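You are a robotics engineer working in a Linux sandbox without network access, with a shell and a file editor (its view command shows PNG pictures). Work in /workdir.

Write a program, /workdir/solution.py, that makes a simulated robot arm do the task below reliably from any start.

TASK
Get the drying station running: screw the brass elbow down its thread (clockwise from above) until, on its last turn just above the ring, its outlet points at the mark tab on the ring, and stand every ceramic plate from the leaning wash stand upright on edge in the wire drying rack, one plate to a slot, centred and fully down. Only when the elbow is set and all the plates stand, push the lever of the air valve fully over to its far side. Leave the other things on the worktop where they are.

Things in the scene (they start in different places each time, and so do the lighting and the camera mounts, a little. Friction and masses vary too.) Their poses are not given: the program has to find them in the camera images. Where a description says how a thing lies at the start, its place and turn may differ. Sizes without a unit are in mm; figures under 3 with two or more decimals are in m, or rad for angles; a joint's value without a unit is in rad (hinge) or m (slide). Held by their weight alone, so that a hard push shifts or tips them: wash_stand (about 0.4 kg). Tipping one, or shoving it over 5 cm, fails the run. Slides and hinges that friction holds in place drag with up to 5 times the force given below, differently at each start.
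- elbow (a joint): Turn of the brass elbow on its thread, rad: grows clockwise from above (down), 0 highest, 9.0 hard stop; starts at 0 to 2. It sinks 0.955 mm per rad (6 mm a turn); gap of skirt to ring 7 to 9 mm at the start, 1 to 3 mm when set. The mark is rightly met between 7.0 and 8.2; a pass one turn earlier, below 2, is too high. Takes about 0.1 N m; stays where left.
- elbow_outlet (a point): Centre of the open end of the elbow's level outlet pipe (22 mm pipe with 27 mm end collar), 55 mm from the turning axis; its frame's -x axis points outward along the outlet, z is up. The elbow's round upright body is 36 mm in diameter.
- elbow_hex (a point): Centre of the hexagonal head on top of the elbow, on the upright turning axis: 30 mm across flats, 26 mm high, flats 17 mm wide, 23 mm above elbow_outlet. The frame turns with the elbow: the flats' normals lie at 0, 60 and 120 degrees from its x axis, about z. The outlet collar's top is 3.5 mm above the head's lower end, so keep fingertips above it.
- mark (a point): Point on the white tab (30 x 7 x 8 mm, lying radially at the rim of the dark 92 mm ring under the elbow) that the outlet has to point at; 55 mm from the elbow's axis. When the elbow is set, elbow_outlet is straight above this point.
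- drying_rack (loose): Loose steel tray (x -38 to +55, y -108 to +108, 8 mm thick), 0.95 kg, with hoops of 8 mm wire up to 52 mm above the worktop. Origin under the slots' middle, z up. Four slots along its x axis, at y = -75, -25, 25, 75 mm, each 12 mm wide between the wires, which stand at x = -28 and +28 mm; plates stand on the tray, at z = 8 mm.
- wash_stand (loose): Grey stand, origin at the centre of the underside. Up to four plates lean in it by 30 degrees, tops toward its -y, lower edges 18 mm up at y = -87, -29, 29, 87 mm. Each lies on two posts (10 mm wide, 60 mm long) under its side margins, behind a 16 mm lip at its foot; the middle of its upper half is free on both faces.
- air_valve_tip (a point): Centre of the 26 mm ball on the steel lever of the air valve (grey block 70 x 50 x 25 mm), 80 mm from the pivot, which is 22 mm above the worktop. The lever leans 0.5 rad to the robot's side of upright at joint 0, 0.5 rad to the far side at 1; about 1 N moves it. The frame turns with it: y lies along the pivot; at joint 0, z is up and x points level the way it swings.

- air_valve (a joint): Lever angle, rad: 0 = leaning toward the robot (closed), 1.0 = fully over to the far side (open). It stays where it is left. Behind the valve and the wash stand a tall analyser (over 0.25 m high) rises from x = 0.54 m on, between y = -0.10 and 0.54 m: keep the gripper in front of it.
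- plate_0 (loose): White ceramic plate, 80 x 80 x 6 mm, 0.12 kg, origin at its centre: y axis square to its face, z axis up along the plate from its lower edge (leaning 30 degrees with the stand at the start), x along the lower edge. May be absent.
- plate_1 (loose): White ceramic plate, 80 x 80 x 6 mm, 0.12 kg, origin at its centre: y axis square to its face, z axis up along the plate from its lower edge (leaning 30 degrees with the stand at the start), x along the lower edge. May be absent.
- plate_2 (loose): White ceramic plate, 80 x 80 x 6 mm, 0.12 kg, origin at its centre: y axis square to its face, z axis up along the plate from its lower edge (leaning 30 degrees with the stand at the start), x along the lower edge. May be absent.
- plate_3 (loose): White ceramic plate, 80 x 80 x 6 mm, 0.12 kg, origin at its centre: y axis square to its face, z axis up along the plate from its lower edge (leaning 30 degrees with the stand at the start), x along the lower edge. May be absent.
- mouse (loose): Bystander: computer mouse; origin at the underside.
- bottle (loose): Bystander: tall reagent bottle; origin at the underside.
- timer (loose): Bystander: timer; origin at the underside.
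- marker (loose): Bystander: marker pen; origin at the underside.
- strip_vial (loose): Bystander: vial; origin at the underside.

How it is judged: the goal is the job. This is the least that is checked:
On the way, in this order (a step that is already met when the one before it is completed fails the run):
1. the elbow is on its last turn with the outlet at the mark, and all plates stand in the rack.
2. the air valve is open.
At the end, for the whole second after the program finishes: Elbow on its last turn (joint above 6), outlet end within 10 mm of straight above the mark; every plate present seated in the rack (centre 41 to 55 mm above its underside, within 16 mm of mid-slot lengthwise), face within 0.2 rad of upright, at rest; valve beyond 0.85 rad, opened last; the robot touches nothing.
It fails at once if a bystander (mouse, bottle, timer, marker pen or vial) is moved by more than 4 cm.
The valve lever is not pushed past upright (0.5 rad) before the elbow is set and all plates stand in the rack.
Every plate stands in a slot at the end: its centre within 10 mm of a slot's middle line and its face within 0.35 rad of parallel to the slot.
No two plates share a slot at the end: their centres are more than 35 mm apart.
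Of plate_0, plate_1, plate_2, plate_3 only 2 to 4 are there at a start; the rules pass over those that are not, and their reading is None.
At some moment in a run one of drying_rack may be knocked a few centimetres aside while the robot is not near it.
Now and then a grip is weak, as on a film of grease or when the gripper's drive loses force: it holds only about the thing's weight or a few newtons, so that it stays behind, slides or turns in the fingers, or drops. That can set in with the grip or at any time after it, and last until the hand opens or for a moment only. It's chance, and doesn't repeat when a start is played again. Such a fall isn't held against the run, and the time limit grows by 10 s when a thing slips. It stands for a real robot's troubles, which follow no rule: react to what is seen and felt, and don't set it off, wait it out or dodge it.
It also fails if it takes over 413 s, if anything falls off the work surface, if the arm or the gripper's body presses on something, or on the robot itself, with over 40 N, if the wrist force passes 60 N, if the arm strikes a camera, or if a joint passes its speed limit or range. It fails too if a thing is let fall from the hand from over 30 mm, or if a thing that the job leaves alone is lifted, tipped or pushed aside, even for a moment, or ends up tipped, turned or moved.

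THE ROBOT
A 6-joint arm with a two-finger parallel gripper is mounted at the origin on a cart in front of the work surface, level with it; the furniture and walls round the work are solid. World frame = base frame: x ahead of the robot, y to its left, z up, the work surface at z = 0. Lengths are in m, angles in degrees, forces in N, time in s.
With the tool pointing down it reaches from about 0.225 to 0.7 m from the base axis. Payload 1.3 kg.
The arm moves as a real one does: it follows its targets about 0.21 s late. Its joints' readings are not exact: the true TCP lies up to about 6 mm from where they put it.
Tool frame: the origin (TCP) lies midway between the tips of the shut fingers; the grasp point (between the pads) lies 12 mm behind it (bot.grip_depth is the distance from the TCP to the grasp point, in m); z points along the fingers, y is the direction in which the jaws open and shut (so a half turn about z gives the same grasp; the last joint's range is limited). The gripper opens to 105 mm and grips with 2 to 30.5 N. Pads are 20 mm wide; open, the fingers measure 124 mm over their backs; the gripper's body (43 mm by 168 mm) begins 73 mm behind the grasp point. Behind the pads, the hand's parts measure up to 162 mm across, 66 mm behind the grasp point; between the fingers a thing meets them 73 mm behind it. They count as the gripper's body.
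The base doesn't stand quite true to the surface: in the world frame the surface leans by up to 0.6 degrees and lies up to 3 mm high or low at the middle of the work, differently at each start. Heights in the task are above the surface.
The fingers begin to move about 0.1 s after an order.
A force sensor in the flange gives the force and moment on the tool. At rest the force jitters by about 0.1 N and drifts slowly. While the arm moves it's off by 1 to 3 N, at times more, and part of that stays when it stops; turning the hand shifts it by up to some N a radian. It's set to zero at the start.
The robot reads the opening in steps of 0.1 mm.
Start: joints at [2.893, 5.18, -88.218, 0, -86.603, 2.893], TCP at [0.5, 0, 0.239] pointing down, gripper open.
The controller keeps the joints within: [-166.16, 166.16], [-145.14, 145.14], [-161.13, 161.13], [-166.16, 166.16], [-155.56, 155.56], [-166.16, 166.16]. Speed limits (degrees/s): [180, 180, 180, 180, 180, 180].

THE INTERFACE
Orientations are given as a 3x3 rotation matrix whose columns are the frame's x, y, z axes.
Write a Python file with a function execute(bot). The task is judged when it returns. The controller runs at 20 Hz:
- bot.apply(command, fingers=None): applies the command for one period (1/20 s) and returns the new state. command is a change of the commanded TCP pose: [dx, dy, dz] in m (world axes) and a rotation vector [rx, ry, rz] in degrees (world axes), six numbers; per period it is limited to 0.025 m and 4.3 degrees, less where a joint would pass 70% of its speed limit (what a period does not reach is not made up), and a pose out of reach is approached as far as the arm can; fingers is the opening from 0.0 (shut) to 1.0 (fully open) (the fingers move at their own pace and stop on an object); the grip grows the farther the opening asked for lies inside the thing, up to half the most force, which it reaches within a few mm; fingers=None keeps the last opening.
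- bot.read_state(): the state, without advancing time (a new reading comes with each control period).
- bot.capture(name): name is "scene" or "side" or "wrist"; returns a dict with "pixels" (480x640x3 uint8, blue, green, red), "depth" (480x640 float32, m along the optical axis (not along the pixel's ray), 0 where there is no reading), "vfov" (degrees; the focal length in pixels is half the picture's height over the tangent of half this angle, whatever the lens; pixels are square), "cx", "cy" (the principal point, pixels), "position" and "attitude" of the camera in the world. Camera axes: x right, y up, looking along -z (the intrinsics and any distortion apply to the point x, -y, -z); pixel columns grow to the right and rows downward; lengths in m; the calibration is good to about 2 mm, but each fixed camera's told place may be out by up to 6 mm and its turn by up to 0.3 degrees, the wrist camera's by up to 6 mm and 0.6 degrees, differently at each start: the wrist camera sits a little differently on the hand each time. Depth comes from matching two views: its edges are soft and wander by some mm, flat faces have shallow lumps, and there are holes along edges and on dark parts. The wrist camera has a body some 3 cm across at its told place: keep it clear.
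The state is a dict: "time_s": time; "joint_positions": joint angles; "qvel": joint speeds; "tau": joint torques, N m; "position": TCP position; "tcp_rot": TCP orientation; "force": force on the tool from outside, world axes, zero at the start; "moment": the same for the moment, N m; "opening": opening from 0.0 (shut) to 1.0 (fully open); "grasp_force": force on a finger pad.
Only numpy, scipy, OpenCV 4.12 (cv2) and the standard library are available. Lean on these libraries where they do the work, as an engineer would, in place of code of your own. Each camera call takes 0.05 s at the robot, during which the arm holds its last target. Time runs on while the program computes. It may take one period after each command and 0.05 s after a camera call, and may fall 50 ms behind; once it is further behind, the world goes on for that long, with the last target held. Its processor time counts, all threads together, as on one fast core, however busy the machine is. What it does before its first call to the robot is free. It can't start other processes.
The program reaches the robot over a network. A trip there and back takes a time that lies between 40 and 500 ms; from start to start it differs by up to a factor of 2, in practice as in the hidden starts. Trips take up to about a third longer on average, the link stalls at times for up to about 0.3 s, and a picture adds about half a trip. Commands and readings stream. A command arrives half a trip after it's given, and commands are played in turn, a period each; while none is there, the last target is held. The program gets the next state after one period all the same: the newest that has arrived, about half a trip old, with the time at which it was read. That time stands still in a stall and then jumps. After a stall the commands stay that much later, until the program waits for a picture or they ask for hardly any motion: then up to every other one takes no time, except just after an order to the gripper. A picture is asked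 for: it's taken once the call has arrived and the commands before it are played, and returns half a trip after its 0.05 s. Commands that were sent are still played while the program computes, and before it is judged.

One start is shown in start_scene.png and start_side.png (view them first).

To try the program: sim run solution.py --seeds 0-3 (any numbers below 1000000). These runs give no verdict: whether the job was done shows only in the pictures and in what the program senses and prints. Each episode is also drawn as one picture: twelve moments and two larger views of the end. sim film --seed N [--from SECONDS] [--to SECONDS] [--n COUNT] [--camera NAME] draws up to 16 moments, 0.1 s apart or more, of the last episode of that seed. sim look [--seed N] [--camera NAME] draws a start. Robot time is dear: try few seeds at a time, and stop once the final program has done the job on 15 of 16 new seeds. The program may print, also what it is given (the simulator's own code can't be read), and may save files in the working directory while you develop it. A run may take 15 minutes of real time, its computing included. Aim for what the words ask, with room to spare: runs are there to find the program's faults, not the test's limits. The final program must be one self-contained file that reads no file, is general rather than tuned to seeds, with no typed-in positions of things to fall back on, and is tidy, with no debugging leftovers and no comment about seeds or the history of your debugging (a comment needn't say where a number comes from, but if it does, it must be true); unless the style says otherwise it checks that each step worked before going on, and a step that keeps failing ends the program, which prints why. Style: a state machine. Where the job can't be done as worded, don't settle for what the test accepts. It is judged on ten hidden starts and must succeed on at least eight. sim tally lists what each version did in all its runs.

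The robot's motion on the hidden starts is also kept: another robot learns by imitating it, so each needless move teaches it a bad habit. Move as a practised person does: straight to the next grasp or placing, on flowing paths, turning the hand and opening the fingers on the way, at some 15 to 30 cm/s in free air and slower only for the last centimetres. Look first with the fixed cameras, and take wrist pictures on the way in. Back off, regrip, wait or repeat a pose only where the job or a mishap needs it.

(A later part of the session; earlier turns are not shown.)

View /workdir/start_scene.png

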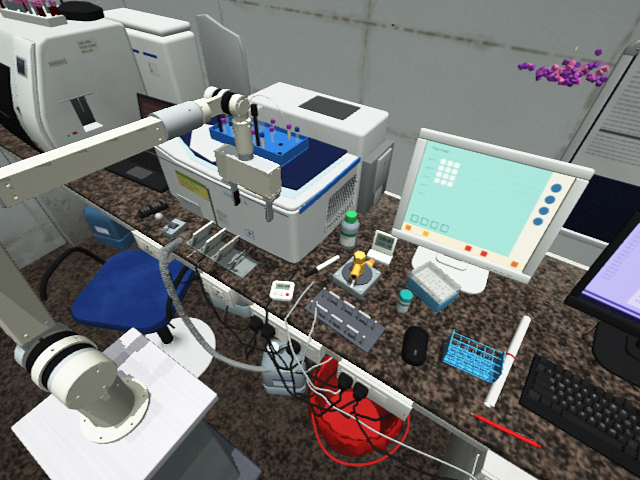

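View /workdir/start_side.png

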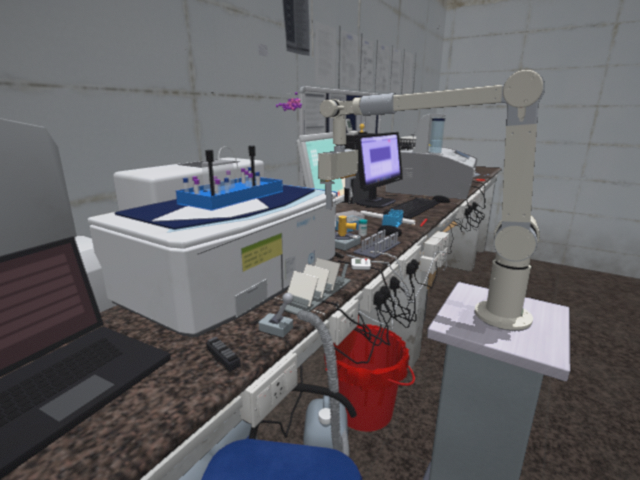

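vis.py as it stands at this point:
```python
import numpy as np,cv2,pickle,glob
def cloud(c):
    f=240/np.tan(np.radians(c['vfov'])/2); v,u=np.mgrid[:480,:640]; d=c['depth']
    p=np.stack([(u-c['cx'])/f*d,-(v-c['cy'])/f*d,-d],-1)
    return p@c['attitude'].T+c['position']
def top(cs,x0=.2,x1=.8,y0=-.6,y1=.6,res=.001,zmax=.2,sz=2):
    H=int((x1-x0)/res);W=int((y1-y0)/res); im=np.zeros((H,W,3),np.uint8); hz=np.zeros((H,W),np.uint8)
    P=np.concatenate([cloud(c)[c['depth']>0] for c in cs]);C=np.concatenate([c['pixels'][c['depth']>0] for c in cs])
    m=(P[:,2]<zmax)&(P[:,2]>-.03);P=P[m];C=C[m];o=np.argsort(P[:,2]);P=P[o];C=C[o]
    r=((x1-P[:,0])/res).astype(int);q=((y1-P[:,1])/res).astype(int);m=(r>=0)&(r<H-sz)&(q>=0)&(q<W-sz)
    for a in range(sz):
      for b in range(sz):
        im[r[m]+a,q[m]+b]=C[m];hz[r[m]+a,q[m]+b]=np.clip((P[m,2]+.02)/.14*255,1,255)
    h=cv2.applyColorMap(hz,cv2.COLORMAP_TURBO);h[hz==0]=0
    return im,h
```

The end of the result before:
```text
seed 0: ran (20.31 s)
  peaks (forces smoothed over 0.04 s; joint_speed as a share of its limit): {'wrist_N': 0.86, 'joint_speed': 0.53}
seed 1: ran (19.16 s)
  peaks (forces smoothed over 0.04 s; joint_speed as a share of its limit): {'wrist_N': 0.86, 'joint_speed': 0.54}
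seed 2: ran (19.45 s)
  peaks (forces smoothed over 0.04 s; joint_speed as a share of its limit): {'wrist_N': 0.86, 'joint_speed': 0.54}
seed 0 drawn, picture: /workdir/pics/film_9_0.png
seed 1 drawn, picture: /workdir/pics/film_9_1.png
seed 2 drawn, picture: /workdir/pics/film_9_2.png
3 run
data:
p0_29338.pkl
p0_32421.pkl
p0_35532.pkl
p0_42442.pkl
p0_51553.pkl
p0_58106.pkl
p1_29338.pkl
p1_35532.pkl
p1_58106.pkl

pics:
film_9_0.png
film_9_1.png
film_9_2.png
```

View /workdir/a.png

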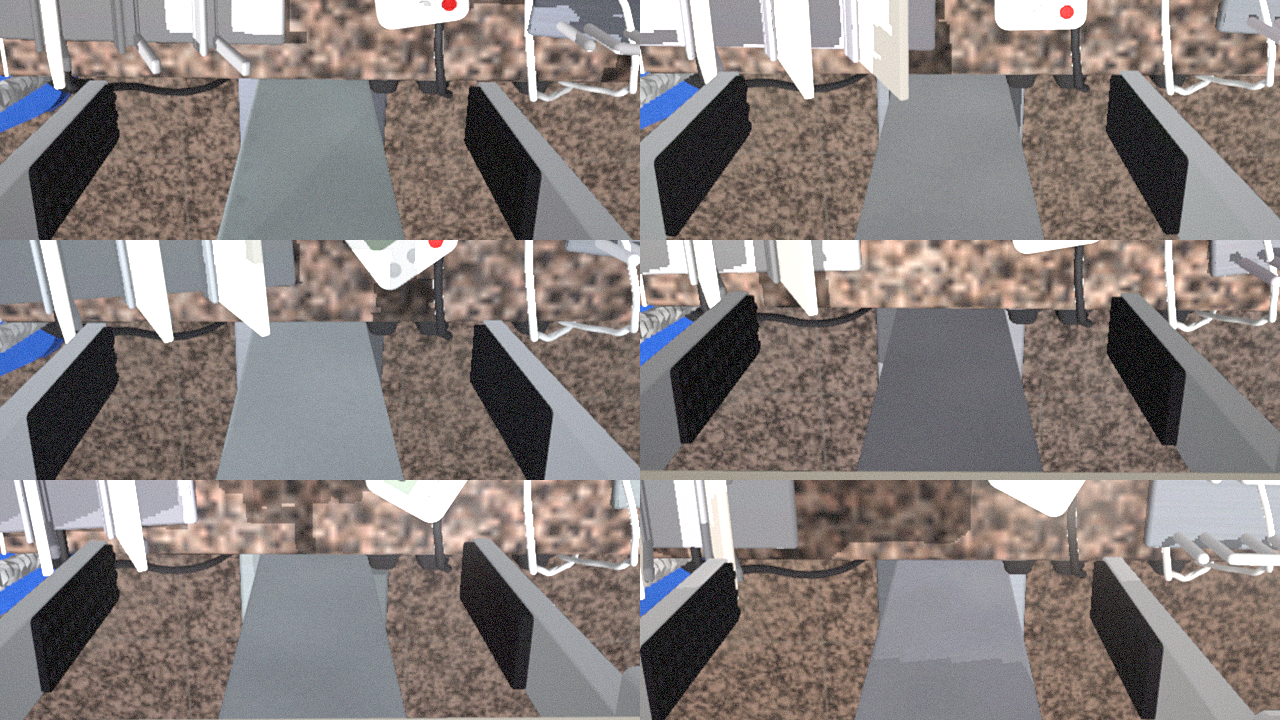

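```bash
cd /workdir; python3 -c "
from vis import *
for i,f in enumerate(sorted(glob.glob('data/p1*'))):
  log,p=pickle.load(open(f,'rb'))
  ks=['rack_mv','rack','elbow','elbow90','shut','stand1','stand2','stand3','valve']
  cv2.imwrite('w%d.png'%i,np.vstack([np.hstack([p[k]['pixels'] for k in ks[j:j+3]]) for j in (0,3,6)]))
  def dv(c):
    z=cloud(c)[...,2];h=cv2.applyColorMap(np.clip((z+.02)/.16*255,0,255).astype('uint8'),cv2.COLORMAP_TURBO);h[c['depth']==0]=0;return h
  cv2.imwrite('z%d.png'%i,np.vstack([np.hstack([dv(p[k]) for k in ks[j:j+3]]) for j in (0,3,6)]))
"
```

View /workdir/w1.png

View /workdir/z1.png

View /workdir/pics/film_9_0.png

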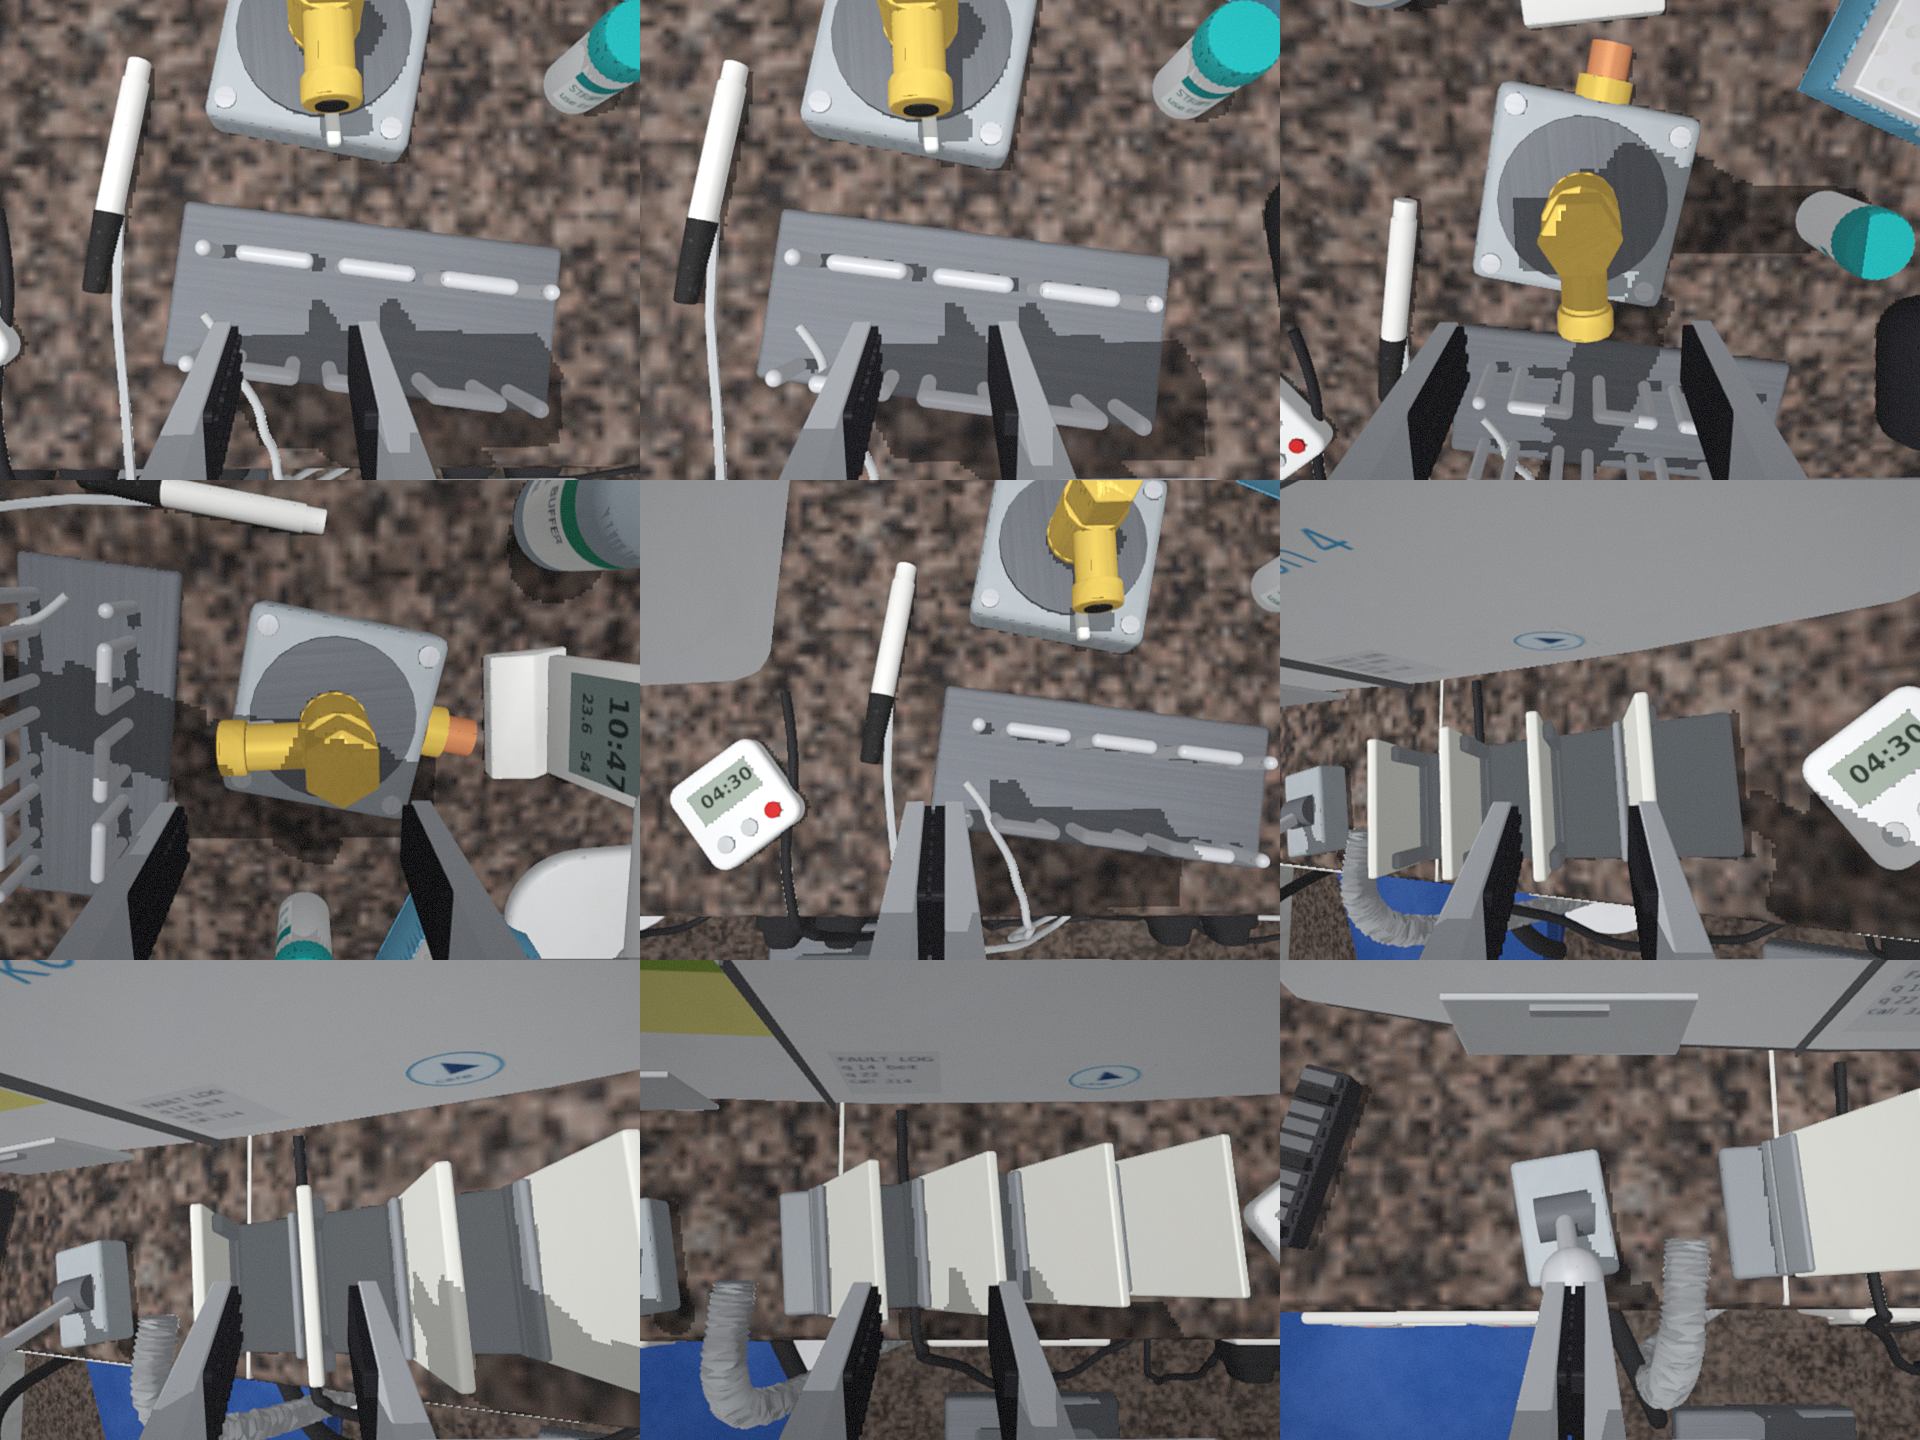

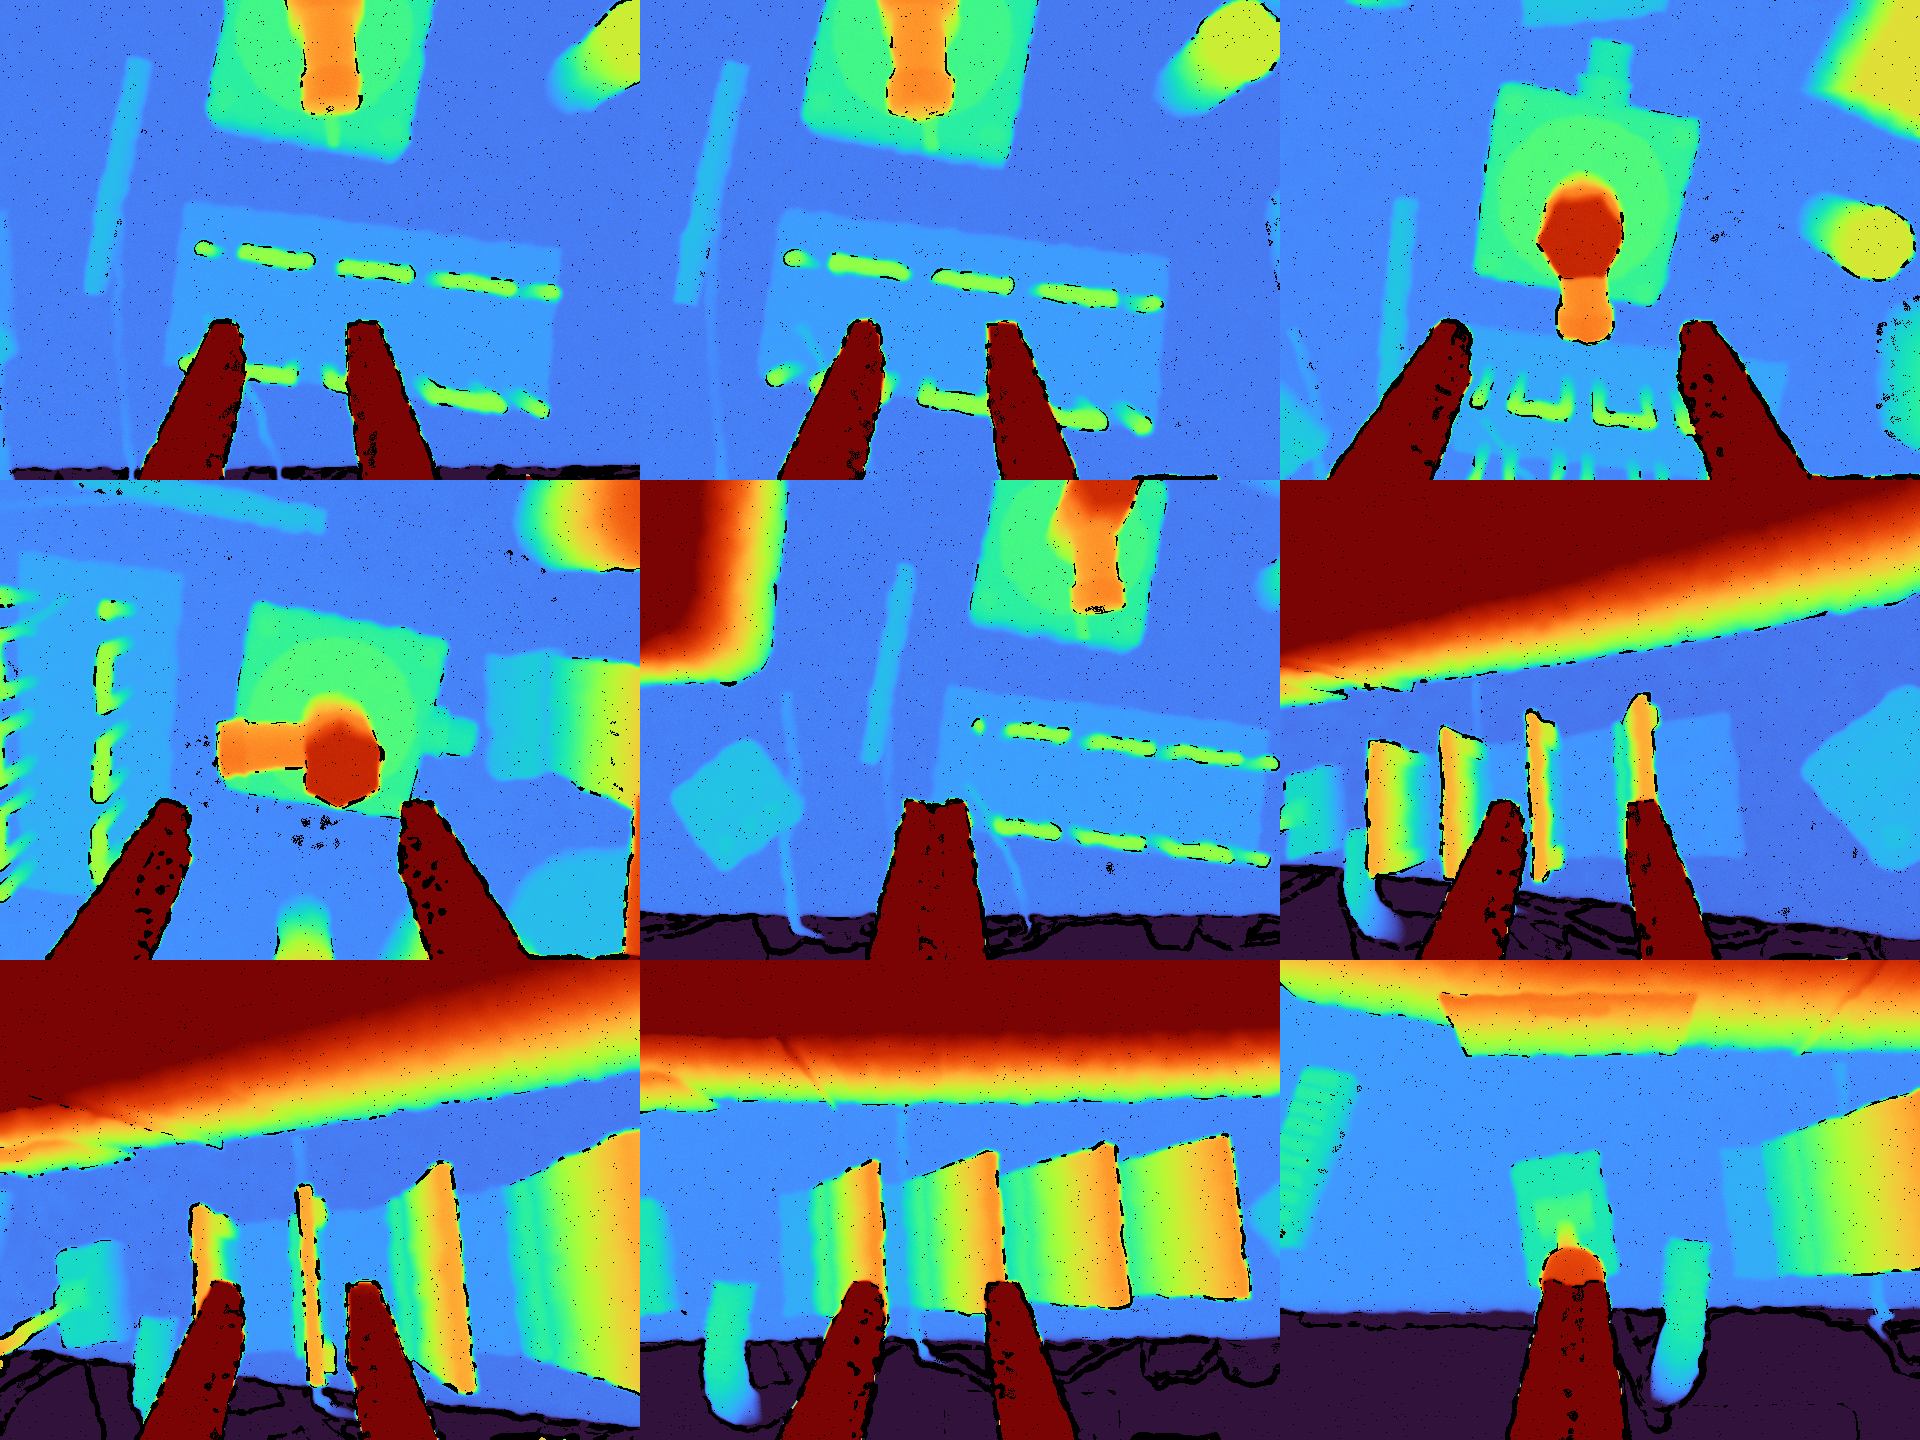

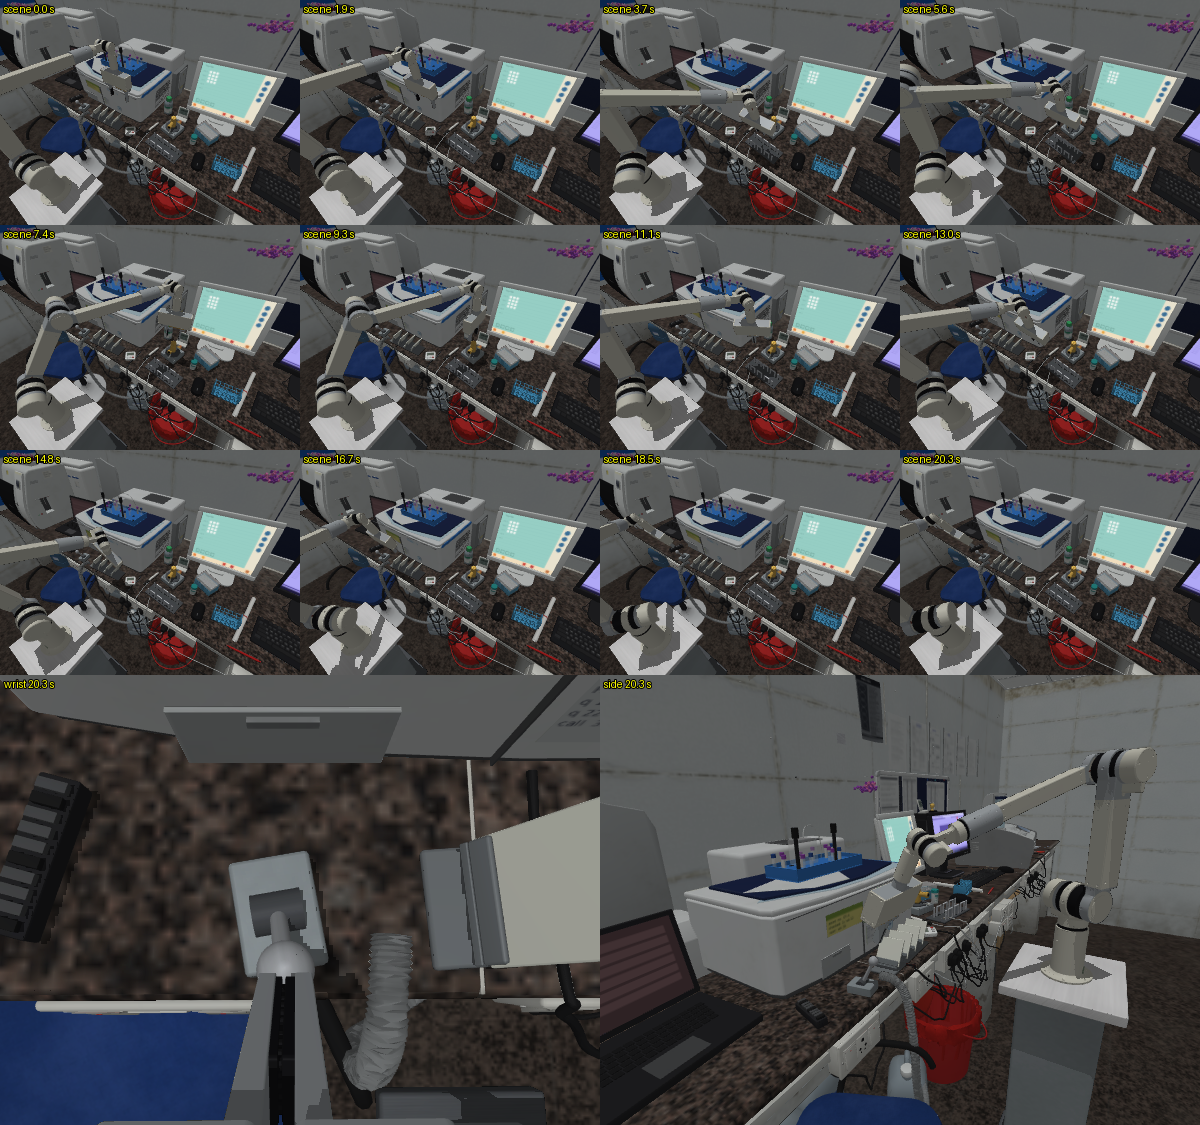

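```bash
cd /workdir; cat > kin.py <<'E'
from vis import *
from scipy.spatial.transform import Rotation as Ro
from scipy.optimize import least_squares
np.set_printoptions(precision=4,suppress=True,linewidth=170)
log,p=pickle.load(open('data/p1_35532.pkl','rb'))
Q=np.radians([l[2]['joint_positions'] for l in log])[::3];P=np.array([l[2]['position'] for l in log])[::3];R=np.array([l[2]['tcp_rot'] for l in log])[::3]
import itertools
def rots(Q,sg):
    o=[];M=Ro.identity(len(Q))
    for i,a in enumerate('zyyzyz'):
        M=M*Ro.from_euler(a,(sg[i]*Q[:,i])[:,None]);o.append(M.as_matrix())
    return o
for sg in itertools.product([1,-1],repeat=6):
    o=rots(Q,sg);T=np.einsum('nji,njk->nik',o[-1],R)
    if T.std(0).max()<.01:
        print(sg,T.std(0).max(),T.mean(0))
        A=np.concatenate([np.tile(np.eye(3),(len(Q),1,1))]+o,2).reshape(-1,21)
        x=np.linalg.lstsq(A,P.ravel(),rcond=1e-6)[0];print(x.reshape(7,3),abs(A@x-P.ravel()).max())
for l in log[::6]: s=l[2];print(round(s['time_s'],2),l[0],(s['position']-l[0])*1e3,s['force'],s['joint_positions'].round(0),round(s['opening'],3))
for k,c in p.items():
    s=c['state'];print(k,s['tcp_rot'].T@(c['position']-s['position']),Ro.from_matrix(s['tcp_rot'].T@c['attitude']).as_euler('xyz',degrees=True))
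E
python3 kin.py
```

```text
(1, 1, -1, 1, -1, 1) 2.0105675792670776e-16 [[-1. -0. -0.]
 [ 0. -1. -0.]
 [-0. -0.  1.]]
[[ 0.      0.      0.1117]
 [ 0.      0.0033  0.1117]
 [-0.      0.0033  0.3287]
 [-0.      0.0033  0.2353]
 [-0.     -0.0176  0.2353]
 [-0.     -0.0176  0.1422]
 [ 0.     -0.      0.1422]] 5.551115123125783e-16
1.16 [ 0.4994 -0.002   0.239 ] [-0.0617  2.0385 -1.8188] [-0.0124 -0.3044 -0.0966] [  3.   5. -88.   0. -87.   3.] 1.0
1.47 [ 0.4788 -0.0708  0.2397] [20.6482 70.7684 -2.513 ] [-0.1892  0.3414  0.1314] [  3.   5. -88.   0. -87.   3.] 1.0
1.74 [ 0.47 -0.1   0.24] [22.5189 71.4084 -2.5517] [ 1.0874  1.4143 -0.1231] [ -0.   0. -93.   0. -82.  -1.] 1.0
2.07 [ 0.47 -0.1   0.24] [ 2.9182  9.9721 -1.204 ] [-0.3541 -0.4565 -0.6823] [  -9.   -9. -103.    2.  -73.   -9.] 1.0
2.36 [ 0.4735 -0.1328  0.2227] [-2.9342 33.8902 16.6264] [-0.3129  0.9263 -0.3689] [ -10.  -11. -104.    3.  -72.  -11.] 1.0
2.67 [ 0.4814 -0.2085  0.1829] [-9.5797 97.2628 53.7499] [-0.3171  1.3239  0.5138] [ -12.  -10. -105.    3.  -70.  -13.] 0.569
2.97 [ 0.4884 -0.2749  0.1479] [-10.7898 108.4609  58.2329] [0.3397 1.2541 1.1206] [ -20.   -7. -105.    6.  -66.  -21.] 0.3
3.69 [ 0.49 -0.29  0.14] [-1.0798  2.7936  0.5494] [-0.2544  0.4108  0.0756] [ -33.    6. -100.   13.  -57.  -39.] 0.3
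3.98 [ 0.49 -0.29  0.14] [ 0.0087  0.5229 -0.2508] [-0.3678  0.5217  0.4617] [ -34.    7. -100.   13.  -57.  -39.] 0.3
4.28 [ 0.49 -0.29  0.14] [ 0.0251  0.1102 -0.4654] [-0.1504  0.7712  0.1916] [ -34.    7. -100.   13.  -57.  -39.] 0.3
5.0 [ 0.4916 -0.2899  0.1405] [-1.6235 -0.1128 -0.9981] [-0.3478  0.8177  0.4204] [ -34.    7. -100.   13.  -57.  -39.] 0.3
5.31 [ 0.555 -0.285  0.16 ] [-64.5987  -5.2486 -20.3339] [-0.1372  0.7666 -0.2774] [ -34.    7. -100.   13.  -57.  -39.] 0.316
5.62 [ 0.6184 -0.2801  0.1795] [-98.0365  -9.4427 -29.0617] [-1.7162  0.387   0.1409] [-30.  13. -90.   9. -63. -33.] 0.599
5.9 [ 0.62 -0.28  0.18] [-28.7885  -5.5918  -6.8592] [-0.4891 -1.2389  0.9657] [-25.  30. -66.   2. -79. -25.] 0.6
6.63 [ 0.62 -0.28  0.18] [-0.2063 -0.2114 -0.3911] [-0.6009  0.2505 -0.1583] [-22.  40. -52.   0. -88. -22.] 0.6
6.93 [ 0.62 -0.28  0.18] [-0.025   0.0013 -0.4808] [-0.6075  0.3913  0.0761] [-22.  40. -52.   0. -88. -23.] 0.6
7.23 [ 0.62 -0.28  0.18] [ 0.0014  0.0145 -0.5011] [-0.9586  0.8222 -0.6768] [-22.  40. -52.   0. -88. -28.] 0.6
7.52 [ 0.62 -0.28  0.18] [ 0.004   0.0148 -0.5017] [-2.6769  0.3755 -0.2842] [-22.  40. -52.   0. -88. -41.] 0.6
7.83 [ 0.62 -0.28  0.18] [ 0.0015  0.0167 -0.4957] [-5.5813 -0.4508  0.1465] [-22.  40. -52.   0. -88. -60.] 0.6
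8.12 [ 0.62 -0.28  0.18] [ 0.0043  0.0198 -0.5   ] [-8.3216 -2.1944 -0.0509] [-22.  40. -52.   0. -88. -80.] 0.6
8.43 [ 0.62 -0.28  0.18] [ 0.0055  0.0151 -0.4986] [-9.2967 -4.6681 -0.1098] [-22.  40. -52.   0. -88. -97.] 0.6
8.72 [ 0.62 -0.28  0.18] [ 0.0021  0.0146 -0.4951] [-9.3627 -5.8798 -0.1248] [ -22.   40.  -52.    0.  -88. -109.] 0.6
9.45 [ 0.6182 -0.2789  0.1803] [ 1.8489 -1.0311 -0.7641] [-10.181   -6.7003  -0.3234] [ -22.   40.  -52.    0.  -88. -112.] 0.6
9.77 [ 0.604  -0.2709  0.1823] [15.9991 -9.1258 -2.7852] [-10.5508  -6.7046  -0.0323] [ -22.   40.  -52.    0.  -88. -112.] 0.449
10.07 [ 0.5786 -0.2564  0.1859] [ 35.1899 -17.8641  -7.4848] [-8.8539 -5.0746 -0.5136] [ -22.   38.  -55.    1.  -87. -108.] 0.005
10.36 [ 0.5473 -0.2385  0.1904] [ 48.8514 -25.7887  -9.0567] [-8.2579 -5.1675 -0.2437] [-23.  32. -62.   3. -84. -98.] 0.004
10.68 [ 0.5166 -0.2209  0.1948] [ 50.167  -26.7887  -8.7288] [-6.7377 -2.4313  0.0569] [-24.  23. -74.   7. -78. -81.] 0.004
10.97 [ 0.4927 -0.2073  0.1982] [ 42.4869 -22.5536  -7.1461] [-4.2129 -1.1011 -0.428 ] [-25.  12. -86.   9. -72. -62.] 0.004
11.26 [ 0.4808 -0.2005  0.1999] [ 27.1344 -15.0044  -4.8028] [-2.821  -0.4443  0.1043] [-25.   4. -96.  10. -67. -46.] 0.004
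11.55 [ 0.48 -0.2   0.2 ] [ 8.4689 -5.0444 -2.1094] [-0.4651  0.4505 -0.0009] [ -25.   -3. -102.   10.  -64.  -33.] 0.004
12.27 [ 0.4796 -0.1959  0.1993] [ 0.4568 -4.1213  0.219 ] [ 0.5792 -0.3211 -0.0803] [ -24.   -6. -105.    9.  -62.  -27.] 0.004
12.57 [ 0.4746 -0.1406  0.1892] [  5.3273 -58.7403  10.165 ] [0.6628 0.0994 0.4239] [ -24.   -6. -105.    9.  -62.  -27.] 0.093
12.85 [ 0.4667 -0.0532  0.1733] [  11.2395 -119.3926   21.0724] [-0.534  -0.5423  1.422 ] [ -23.   -7. -107.   13.  -63.  -27.] 0.299
13.17 [0.4608 0.0109 0.1617] [  10.5104 -106.0224   18.2203] [-0.9763 -0.6062  3.154 ] [ -20.  -10. -112.   22.  -64.  -25.] 0.3
13.47 [0.46 0.02 0.16] [  3.1537 -35.5539   5.2723] [-0.4203 -0.3311  4.1648] [ -17.  -12. -117.   33.  -63.  -24.] 0.3
14.2 [0.46   0.022  0.1596] [ 0.0572 -2.2041 -0.0082] [-0.2794 -0.7426  4.615 ] [ -15.  -13. -120.   38.  -62.  -24.] 0.3
14.48 [0.46   0.0908 0.1458] [  0.0731 -70.6428  13.6499] [-0.4508 -1.1372  4.7876] [ -15.  -13. -120.   38.  -62.  -24.] 0.3
14.81 [0.46 0.12 0.14] [  0.8514 -63.3497  12.2168] [ 0.2784 -0.9844  5.7557] [  -9.  -14. -122.   37.  -58.  -19.] 0.3
15.11 [0.46 0.12 0.14] [-0.17   -9.5801  1.4135] [-0.405  -0.5193  4.7819] [  -1.  -15. -124.   36.  -53.  -12.] 0.3
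15.83 [0.4522 0.1394 0.1594] [  7.8219 -19.5727 -19.9453] [ 0.1558 -1.3491  4.3101] [   1.  -15. -124.   36.  -51.  -11.] 0.3
16.13 [0.441  0.1675 0.1875] [ 12.1941 -40.7015 -45.0768] [ 0.3139 -1.2648  2.7314] [   6.  -17. -124.   26.  -51.   -2.] 0.3
16.4 [0.44 0.17 0.19] [  2.0911 -18.269  -24.3736] [-0.9863 -0.7397  1.7597] [  21.  -18. -121.    3.  -54.   21.] 0.3
17.18 [0.4393 0.1746 0.1893] [ 0.6812 -4.9782  0.0858] [-0.0126 -0.3037  0.1881] [  31.  -16. -117.  -13.  -60.   35.] 0.3
17.49 [0.4296 0.2356 0.1796] [ 10.2559 -64.989    9.7477] [ 0.0171 -1.2607 -0.2372] [  31.  -16. -117.  -13.  -60.   36.] 0.24
17.79 [0.4162 0.3208 0.1662] [  18.8193 -117.799    18.251 ] [ 0.1415 -0.8574  0.9193] [  36.  -14. -116.  -15.  -59.   41.] 0.004
18.08 [0.41 0.36 0.16] [ 13.9118 -82.281   13.0113] [0.4211 0.2493 0.5242] [  45.   -7. -113.  -19.  -59.   53.] 0.004
18.39 [0.41 0.36 0.16] [  2.5165 -15.583    1.9881] [0.2173 0.282  1.004 ] [  52.    0. -108.  -23.  -59.   62.] 0.004
scene [-0.4653  0.5515 -0.5464] [-133.5105   -1.6159   54.9785]
side [-0.5513 -0.9915 -0.2627] [-107.5566   -1.1474  148.7157]
start [ 0.0704  0.008  -0.1446] [164.5267   0.0106  89.9802]
rack_mv [ 0.0725 -0.0072 -0.1521] [164.1102  -0.0184  89.9734]
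rack [ 0.0704  0.008  -0.1446] [164.5263   0.0105  89.98  ]
elbow [ 0.0695  0.0088 -0.1442] [164.6751  -0.0138  89.9976]
elbow90 [ 0.0704  0.0081 -0.1446] [164.5268   0.0106  90.0812]
shut [ 0.0706  0.0082 -0.1445] [164.497   -0.0155  89.8844]
stand1 [ 0.0706  0.0082 -0.145 ] [164.5183   0.0805  89.9412]
stand2 [ 0.0706  0.0085 -0.1451] [164.5068  -0.0091  89.961 ]
stand3 [ 0.0698  0.0088 -0.1446] [164.5393  -0.2145  90.0073]
valve [ 0.0705  0.0086 -0.1446] [164.5039   0.0256  89.9657]
```

```bash
cd /workdir; cat > t.py <<'E'
from vis import *
np.set_printoptions(precision=4,suppress=True,linewidth=170)
ds=[pickle.load(open(f,'rb')) for f in sorted(glob.glob('data/p0*'))]
d=ds[3];im=d['wrist']['pixels']
g=lambda a:(255*(a/255.)**.5).astype('uint8')
cv2.imwrite('a.png',cv2.resize(g(np.hstack([im[280:,:150],im[280:,440:600]])),None,fx=4,fy=4,interpolation=cv2.INTER_NEAREST))
import matplotlib
E
python3 t.py; cat > t2.py <<'E'
from vis import *
np.set_printoptions(precision=4,suppress=True,linewidth=170)
ims=[]
for f in sorted(glob.glob('data/p1*')):
  log,p=pickle.load(open(f,'rb'))
  for k in ('rack_mv','rack','shut','elbow','elbow90'):
    c=p[k];P=cloud(c);h=cv2.cvtColor(c['pixels'],cv2.COLOR_BGR2HSV)
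    m=(c['depth']>0)&(h[...,1]>150)&(h[...,0]>85)&(h[...,0]<95)&(P[...,2]>.04);z=np.percentile(P[m][:,2],90) if m.any() else 0
    m2=(c['depth']>0)&(h[...,1]>120)&(h[...,0]>15)&(h[...,0]<32)&(P[...,2]>.04);z2=np.percentile(P[m2][:,2],95)
    t=P[(c['depth']>0)&(abs(P[...,2])<.012)];a=np.c_[t[:,:2]-[.55,-.27],np.ones(len(t))];w=np.ones(len(t),bool)
    for i in range(6): x=np.linalg.lstsq(a[w],t[w,2],rcond=None)[0];r=t[:,2]-a@x;w=abs(r)<max(.0015,.006-.001*i)
    q=P[m2&(P[...,2]>z2-.003)]
    hp=P[(c['depth']>0)&(abs(P[...,2]-x[2]-.049)<.004)&(P[...,0]>.49)&(P[...,0]<.55)&(P[...,1]<-.15)&(P[...,1]>-.42)]
    print(k,'plane',x,r[w].std().round(5),'hex',q.mean(0),len(q),'hoop',hp.mean(0))
  c=p['scene'];P=cloud(c);m=(c['depth']>0)&(P[...,0]>.5)&(P[...,0]<.62)&(P[...,1]>.1)&(P[...,1]<.3)&(P[...,2]<.5)&(P[...,2]>.02)
  print('analyser top',np.percentile(P[m][:,2],[50,90,99]))
  for k in ('stand2','stand3','valve'):
    c=p[k];P=cloud(c);
    print(k,[np.percentile(P[(c['depth']>0)&(abs(P[...,2]-z)<.01)&(P[...,0]>.52)][:,0],1).round(4) for z in (.11,.15,.18) if ((c['depth']>0)&(abs(P[...,2]-z)<.01)&(P[...,0]>.52)).any()])
  c=p['start'];P=cloud(c);m=(c['depth']>0)&(P[...,2]>.15)&(P[...,0]>.52);print('start',np.percentile(P[m][:,0],[.1,1,5]),np.percentile(P[m][:,2],[1,50,99]))
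E
python3 t2.py
```

View /workdir/a.png

```text
rack_mv plane [ 0.     -0.0064 -0.0016] 0.00066 hex [ 0.6067 -0.2824  0.1146] 683 hoop [ 0.4968 -0.2709  0.0487]
rack plane [-0.0003 -0.0062 -0.0019] 0.00065 hex [ 0.6069 -0.2835  0.1138] 770 hoop [ 0.4969 -0.2711  0.0484]
shut plane [ 0.0016 -0.0067 -0.0006] 0.00068 hex [ 0.6197 -0.2829  0.1171] 2683 hoop [ 0.4966 -0.2724  0.0495]
elbow plane [ 0.0014 -0.0092  0.0006] 0.00066 hex [ 0.6232 -0.2841  0.1218] 3799 hoop [ 0.4978 -0.281   0.0502]
elbow90 plane [ 0.0024 -0.0039  0.001 ] 0.0007 hex [ 0.6288 -0.2839  0.1221] 3821 hoop [ 0.505  -0.2758  0.0502]
analyser top [0.1546 0.2587 0.3926]
stand2 [np.float64(0.5407), np.float64(0.5386), np.float64(0.5413)]
stand3 [np.float64(0.5434), np.float64(0.5397), np.float64(0.5392)]
valve [np.float64(0.5423)]
start [0.5279 0.5359 0.5459] [0.2216 0.2559 0.2595]
rack_mv plane [-0.004   0.0021  0.0048] 0.00065 hex [ 0.597  -0.285   0.0973] 2541 hoop [ 0.5082 -0.3079  0.0551]
rack plane [-0.0045  0.0022  0.0047] 0.00065 hex [ 0.5968 -0.2851  0.0969] 2994 hoop [ 0.5081 -0.3083  0.0551]
shut plane [-0.0026  0.0017  0.0051] 0.00068 hex [ 0.6247 -0.2826  0.1215] 1125 hoop [ 0.5082 -0.3104  0.0551]
elbow plane [-0.0029  0.0023  0.0072] 0.00066 hex [ 0.6356 -0.2857  0.1239] 4427 hoop [ 0.5136 -0.285   0.0568]
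elbow90 plane [-0.0089 -0.0082  0.0076] 0.00067 hex [ 0.6405 -0.2841  0.1252] 3936 hoop [ 0.5173 -0.2993  0.0578]
analyser top [0.1585 0.2621 0.2976]
stand2 [np.float64(0.5398), np.float64(0.5372), np.float64(0.5418)]
stand3 [np.float64(0.5418), np.float64(0.5395), np.float64(0.5392)]
valve [np.float64(0.5408)]
start [0.5285 0.5369 0.5463] [0.2244 0.2613 0.2651]
rack_mv plane [-0.0125 -0.0098  0.0039] 0.00065 hex [ 0.5976 -0.2972  0.1201] 3205 hoop [nan nan nan]
rack plane [-0.0132 -0.0097  0.0037] 0.00065 hex [ 0.5974 -0.2973  0.1198] 3879 hoop [ 0.4909 -0.264   0.0524]
shut plane [-0.0111 -0.0101  0.0048] 0.00068 hex [ 0.6013 -0.2974  0.121 ] 3067 hoop [nan nan nan]
elbow plane [-0.0114 -0.0099  0.0061] 0.00066 hex [ 0.6049 -0.2983  0.1237] 3929 hoop [ 0.5237 -0.2591  0.0547]
elbow90 plane [-0.011  -0.0151  0.006 ] 0.00067 hex [ 0.6036 -0.3008  0.1265] 3923 hoop [ 0.5306 -0.3548  0.0532]
analyser top [0.1564 0.2557 0.2954]
stand2 [np.float64(0.5428), np.float64(0.5403), np.float64(0.5445)]
stand3 [np.float64(0.5443), np.float64(0.5416), np.float64(0.5412)]
valve [np.float64(0.5449)]
start [0.533  0.5403 0.5497] [0.2226 0.2579 0.2614]
Traceback (most recent call last):
  File "/workdir/t.py", line 7, in <module>
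    import matplotlib
ModuleNotFoundError: No module named 'matplotlib'
/workdir/t2.py:14: RuntimeWarning: Mean of empty slice.
  print(k,'plane',x,r[w].std().round(5),'hex',q.mean(0),len(q),'hoop',hp.mean(0))
numpy/_core/_methods.py:136: RuntimeWarning: invalid value encountered in divide
  ret = um.true_divide(
```

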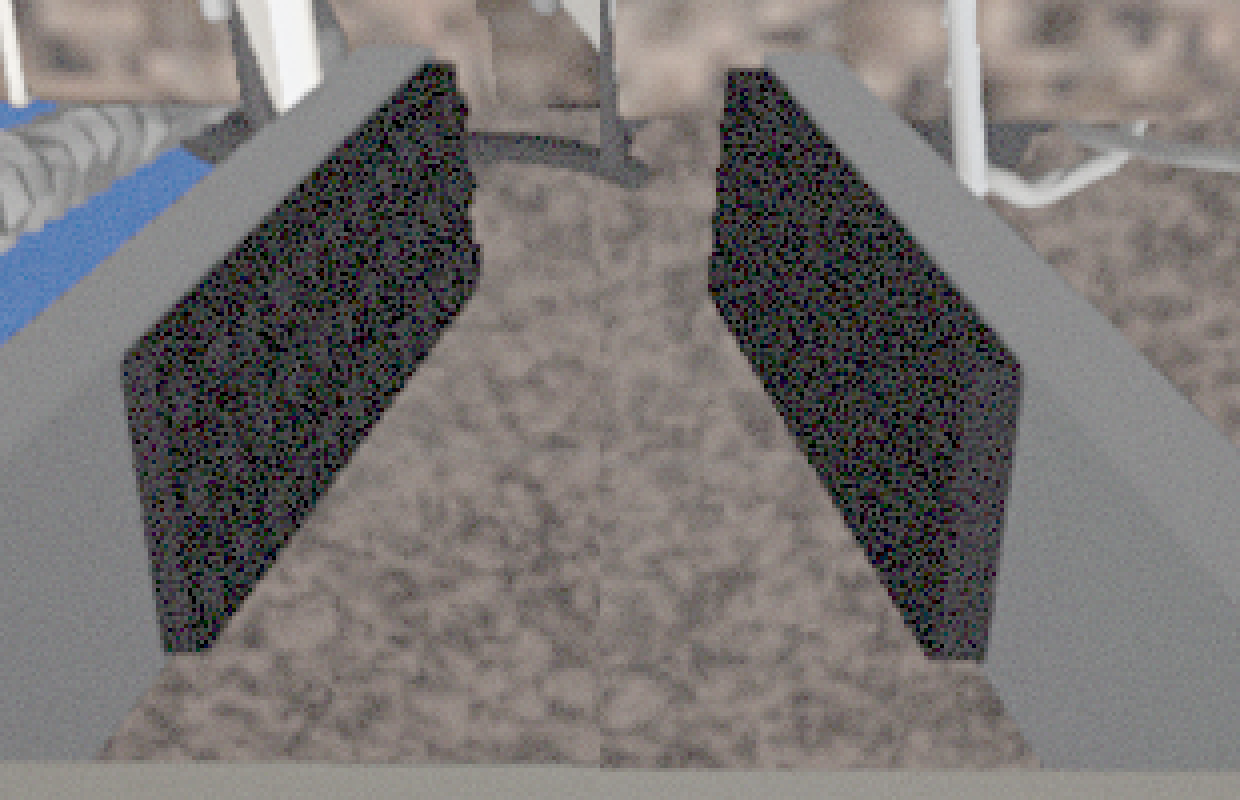

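```bash
cd /workdir; cat > cal.py <<'E'
from vis import *
from scipy.spatial.transform import Rotation as Ro
from scipy.optimize import least_squares
import itertools
np.set_printoptions(precision=2,suppress=True,linewidth=170)
ds=[pickle.load(open(f,'rb')) for f in sorted(glob.glob('data/p0*'))]
s=ds[0]['state'];c=ds[0]['wrist']
t0=s['tcp_rot'].T@(c['position']-s['position']);R0=s['tcp_rot'].T@c['attitude'];print(t0*1e3,Ro.from_matrix(R0).as_euler('xyz',degrees=True))
def contours(c):
    g=cv2.GaussianBlur(c['pixels'].astype('f4').mean(2),(0,0),1.2)
    out=[]
    near=cv2.dilate(((c['depth']>0)&(c['depth']<.18)).astype('u1'),np.ones((15,15)))
    near[:270]=0
    dk=np.percentile(g[near>0],10)
    m=cv2.morphologyEx(((g<dk+16)&(near>0)).astype('u1'),cv2.MORPH_OPEN,np.ones((7,7)))
    cs=sorted(cv2.findContours(m,cv2.RETR_EXTERNAL,cv2.CHAIN_APPROX_NONE)[0],key=cv2.contourArea)[-2:]
    cs=sorted([k[:,0].astype(float) for k in cs],key=lambda k:k[:,0].mean())
    print(dk,np.percentile(g[near>0],[25,50,75]))
    return [k[k[:,1]<466][::3] for k in cs]
def res(c,cs,op,g,x):
    f=240/np.tan(np.radians(c['vfov'])/2);R=R0@Ro.from_rotvec(x[3:],degrees=True).as_matrix();o=[]
    for k,sg in zip(cs,(-1,1)):
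        V=np.array(list(itertools.product([-g[0],g[0]],sg*(op/2+np.array([g[1],g[2]])),[g[3],g[4]])))
        q=(V-t0*1e3-x[:3])@R;uv=np.c_[c['cx']+f*q[:,0]/-q[:,2],c['cy']-f*q[:,1]/-q[:,2]]
        from scipy.spatial import ConvexHull
        e=ConvexHull(uv).equations;o.append((k@e[:,:2].T+e[:,2]).max(1))
    return np.concatenate(o)
items=[(i,d['wrist'],105) for i,d in enumerate(ds)]
for f in sorted(glob.glob('data/p1*')):
    i=[a[8:] for a in sorted(glob.glob('data/p0*'))].index(f[8:]);p=pickle.load(open(f,'rb'))[1]
    items+=[(i,p[k],p[k]['state']['opening']*105) for k in('elbow','rack')]
items=[(i,c,contours(c),op) for i,c,op in items]
def F(z):
    g=[10,z[0],z[1],z[2],z[3]];X=z[4:].reshape(-1,6)
    return np.concatenate([res(c,cs,op,g,X[i]) for i,c,cs,op in items]+[(X/[3,3,3,.1,.1,.1]).ravel()])
r=least_squares(F,np.r_[0,2,0,-35,np.zeros(36)],loss='soft_l1')
print(r.x[:4]);print(r.x[4:].reshape(-1,6));print(np.percentile(abs(r.fun),[50,90,99]))
for i,c,cs,op in items:
    g=[10,*r.x[:4]];a=least_squares(lambda x:res(c,cs,op,g,np.r_[x,0,0,0]),np.zeros(3),loss='soft_l1');print(i,op,a.x,np.median(abs(a.fun)).round(2))
E
python3 cal.py
```

```text
[  70.39    8.02 -144.62] [164.53   0.01  89.98]
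12.698814 [14.67 56.21 75.2 ]
16.726341 [18.18 60.65 92.8 ]
16.31624 [17.68 53.94 93.62]
11.80029 [17.73 65.67 75.87]
15.781652 [20.74 71.41 77.92]
15.470987 [19.26 53.96 87.73]
17.685593 [22.85 85.13 99.74]
30.357162 [ 63.09 116.9  157.67]
25.166494 [ 27.26 107.75 122.54]
33.206665 [ 48.29 133.2  166.56]
22.793236 [ 32.1  103.24 115.31]
36.71938 [ 88.31 141.85 175.51]
[  1.99   1.01   0.25 -46.31]
[[ 4.19 -3.4  -0.47  0.04 -0.26  0.52]
 [-0.4  -3.92  2.8  -0.01 -0.76  0.16]
 [ 3.07 -5.39  2.08  0.04 -0.78 -0.1 ]
 [-4.29 -4.55 -2.25 -0.02 -0.46  0.46]
 [-1.37 -2.73 -4.45  0.07 -0.38 -0.01]
 [ 2.15  0.89  1.06  0.13 -0.57  0.17]]
[0.65 1.73 6.39]
0 105 [ 4.31 -2.34 -0.48] 0.77
1 105 [-0.44 -1.85  2.89] 0.9
2 105 [ 3.15 -3.58  2.14] 0.95
3 105 [-4.32 -2.99 -2.28] 0.73
4 105 [-1.26 -1.75 -4.31] 0.65
5 105 [2.44 2.41 1.31] 0.86
0 62.98700742432895 [ 4.07 -2.35 -0.37] 0.84
0 31.54697315819532 [ 4.35 -2.37 -0.4 ] 0.87
2 62.98700742432895 [ 3.07 -3.64  2.37] 0.92
2 31.54697315819532 [ 4.12 -3.47  1.07] 1.34
5 62.98700742432895 [2.28 2.39 1.27] 1.0
5 31.54697315819532 [2.4  2.45 0.64] 0.81
```

```bash
cd /workdir; python3 - <<'E'
s=open('cal.py').read()
s=s.replace("V=np.array(list(itertools.product([-g[0],g[0]],sg*(op/2+np.array([g[1],g[2]])),[g[3],g[4]])))","V=np.array([(a*w,sg*(op/2+y),z) for a in(-1,1) for y in g[1:3] for w,z in((g[5],g[3]),(g[0],g[4]))])")
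s=s[:s.index('def F(z)')]+'''
def F(z):
    g=z[:6];X=z[6:].reshape(-1,6)
    return np.concatenate([res(c,cs,op,g,X[i]) for i,c,cs,op in items]+[(X/[3,3,3,.1,.1,.1]).ravel()])
r=least_squares(F,np.r_[10,0,3,-1,-45,8,np.zeros(36)],loss='soft_l1')
print(r.x[:6]);print(r.x[6:].reshape(-1,6));print(np.percentile(abs(r.fun),[50,90,99]))
for i,c,cs,op in items:
    g=r.x[:6];a=least_squares(lambda x:res(c,cs,op,g,np.r_[x,0,0,0]),np.zeros(3),loss='soft_l1');print(i,op,a.x,np.median(abs(a.fun)).round(2))
'''
open('cal.py','w').write(s)
E
python3 cal.py | tail -21
```

```text
36.71938 [ 88.31 141.85 175.51]
[  9.37   0.47   2.26  -1.41 -45.71   8.87]
[[ 3.9  -2.99 -0.45  0.05 -0.1   0.47]
 [-0.79 -3.45  2.84  0.04 -0.6   0.1 ]
 [ 2.82 -5.17  2.1   0.02 -0.7  -0.13]
 [-4.67 -4.2  -2.23  0.02 -0.34  0.42]
 [-1.87 -2.41 -4.52  0.17 -0.27 -0.06]
 [ 1.67  1.46  1.    0.21 -0.37  0.05]]
[0.49 1.43 6.96]
0 105 [ 3.89 -2.33 -0.48] 0.69
1 105 [-0.78 -1.84  2.99] 0.77
2 105 [ 2.86 -3.58  2.22] 0.75
3 105 [-4.76 -2.97 -2.25] 0.64
4 105 [-1.51 -1.75 -4.25] 0.44
5 105 [2.12 2.43 1.42] 0.5
0 62.98700742432895 [ 3.77 -2.36 -0.34] 0.58
0 31.54697315819532 [ 4.12 -2.36 -0.45] 0.52
2 62.98700742432895 [ 2.64 -3.64  2.26] 0.82
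2 31.54697315819532 [ 3.69 -3.54  1.11] 0.87
5 62.98700742432895 [1.89 2.38 1.29] 0.53
5 31.54697315819532 [2.04 2.43 0.59] 0.53
```

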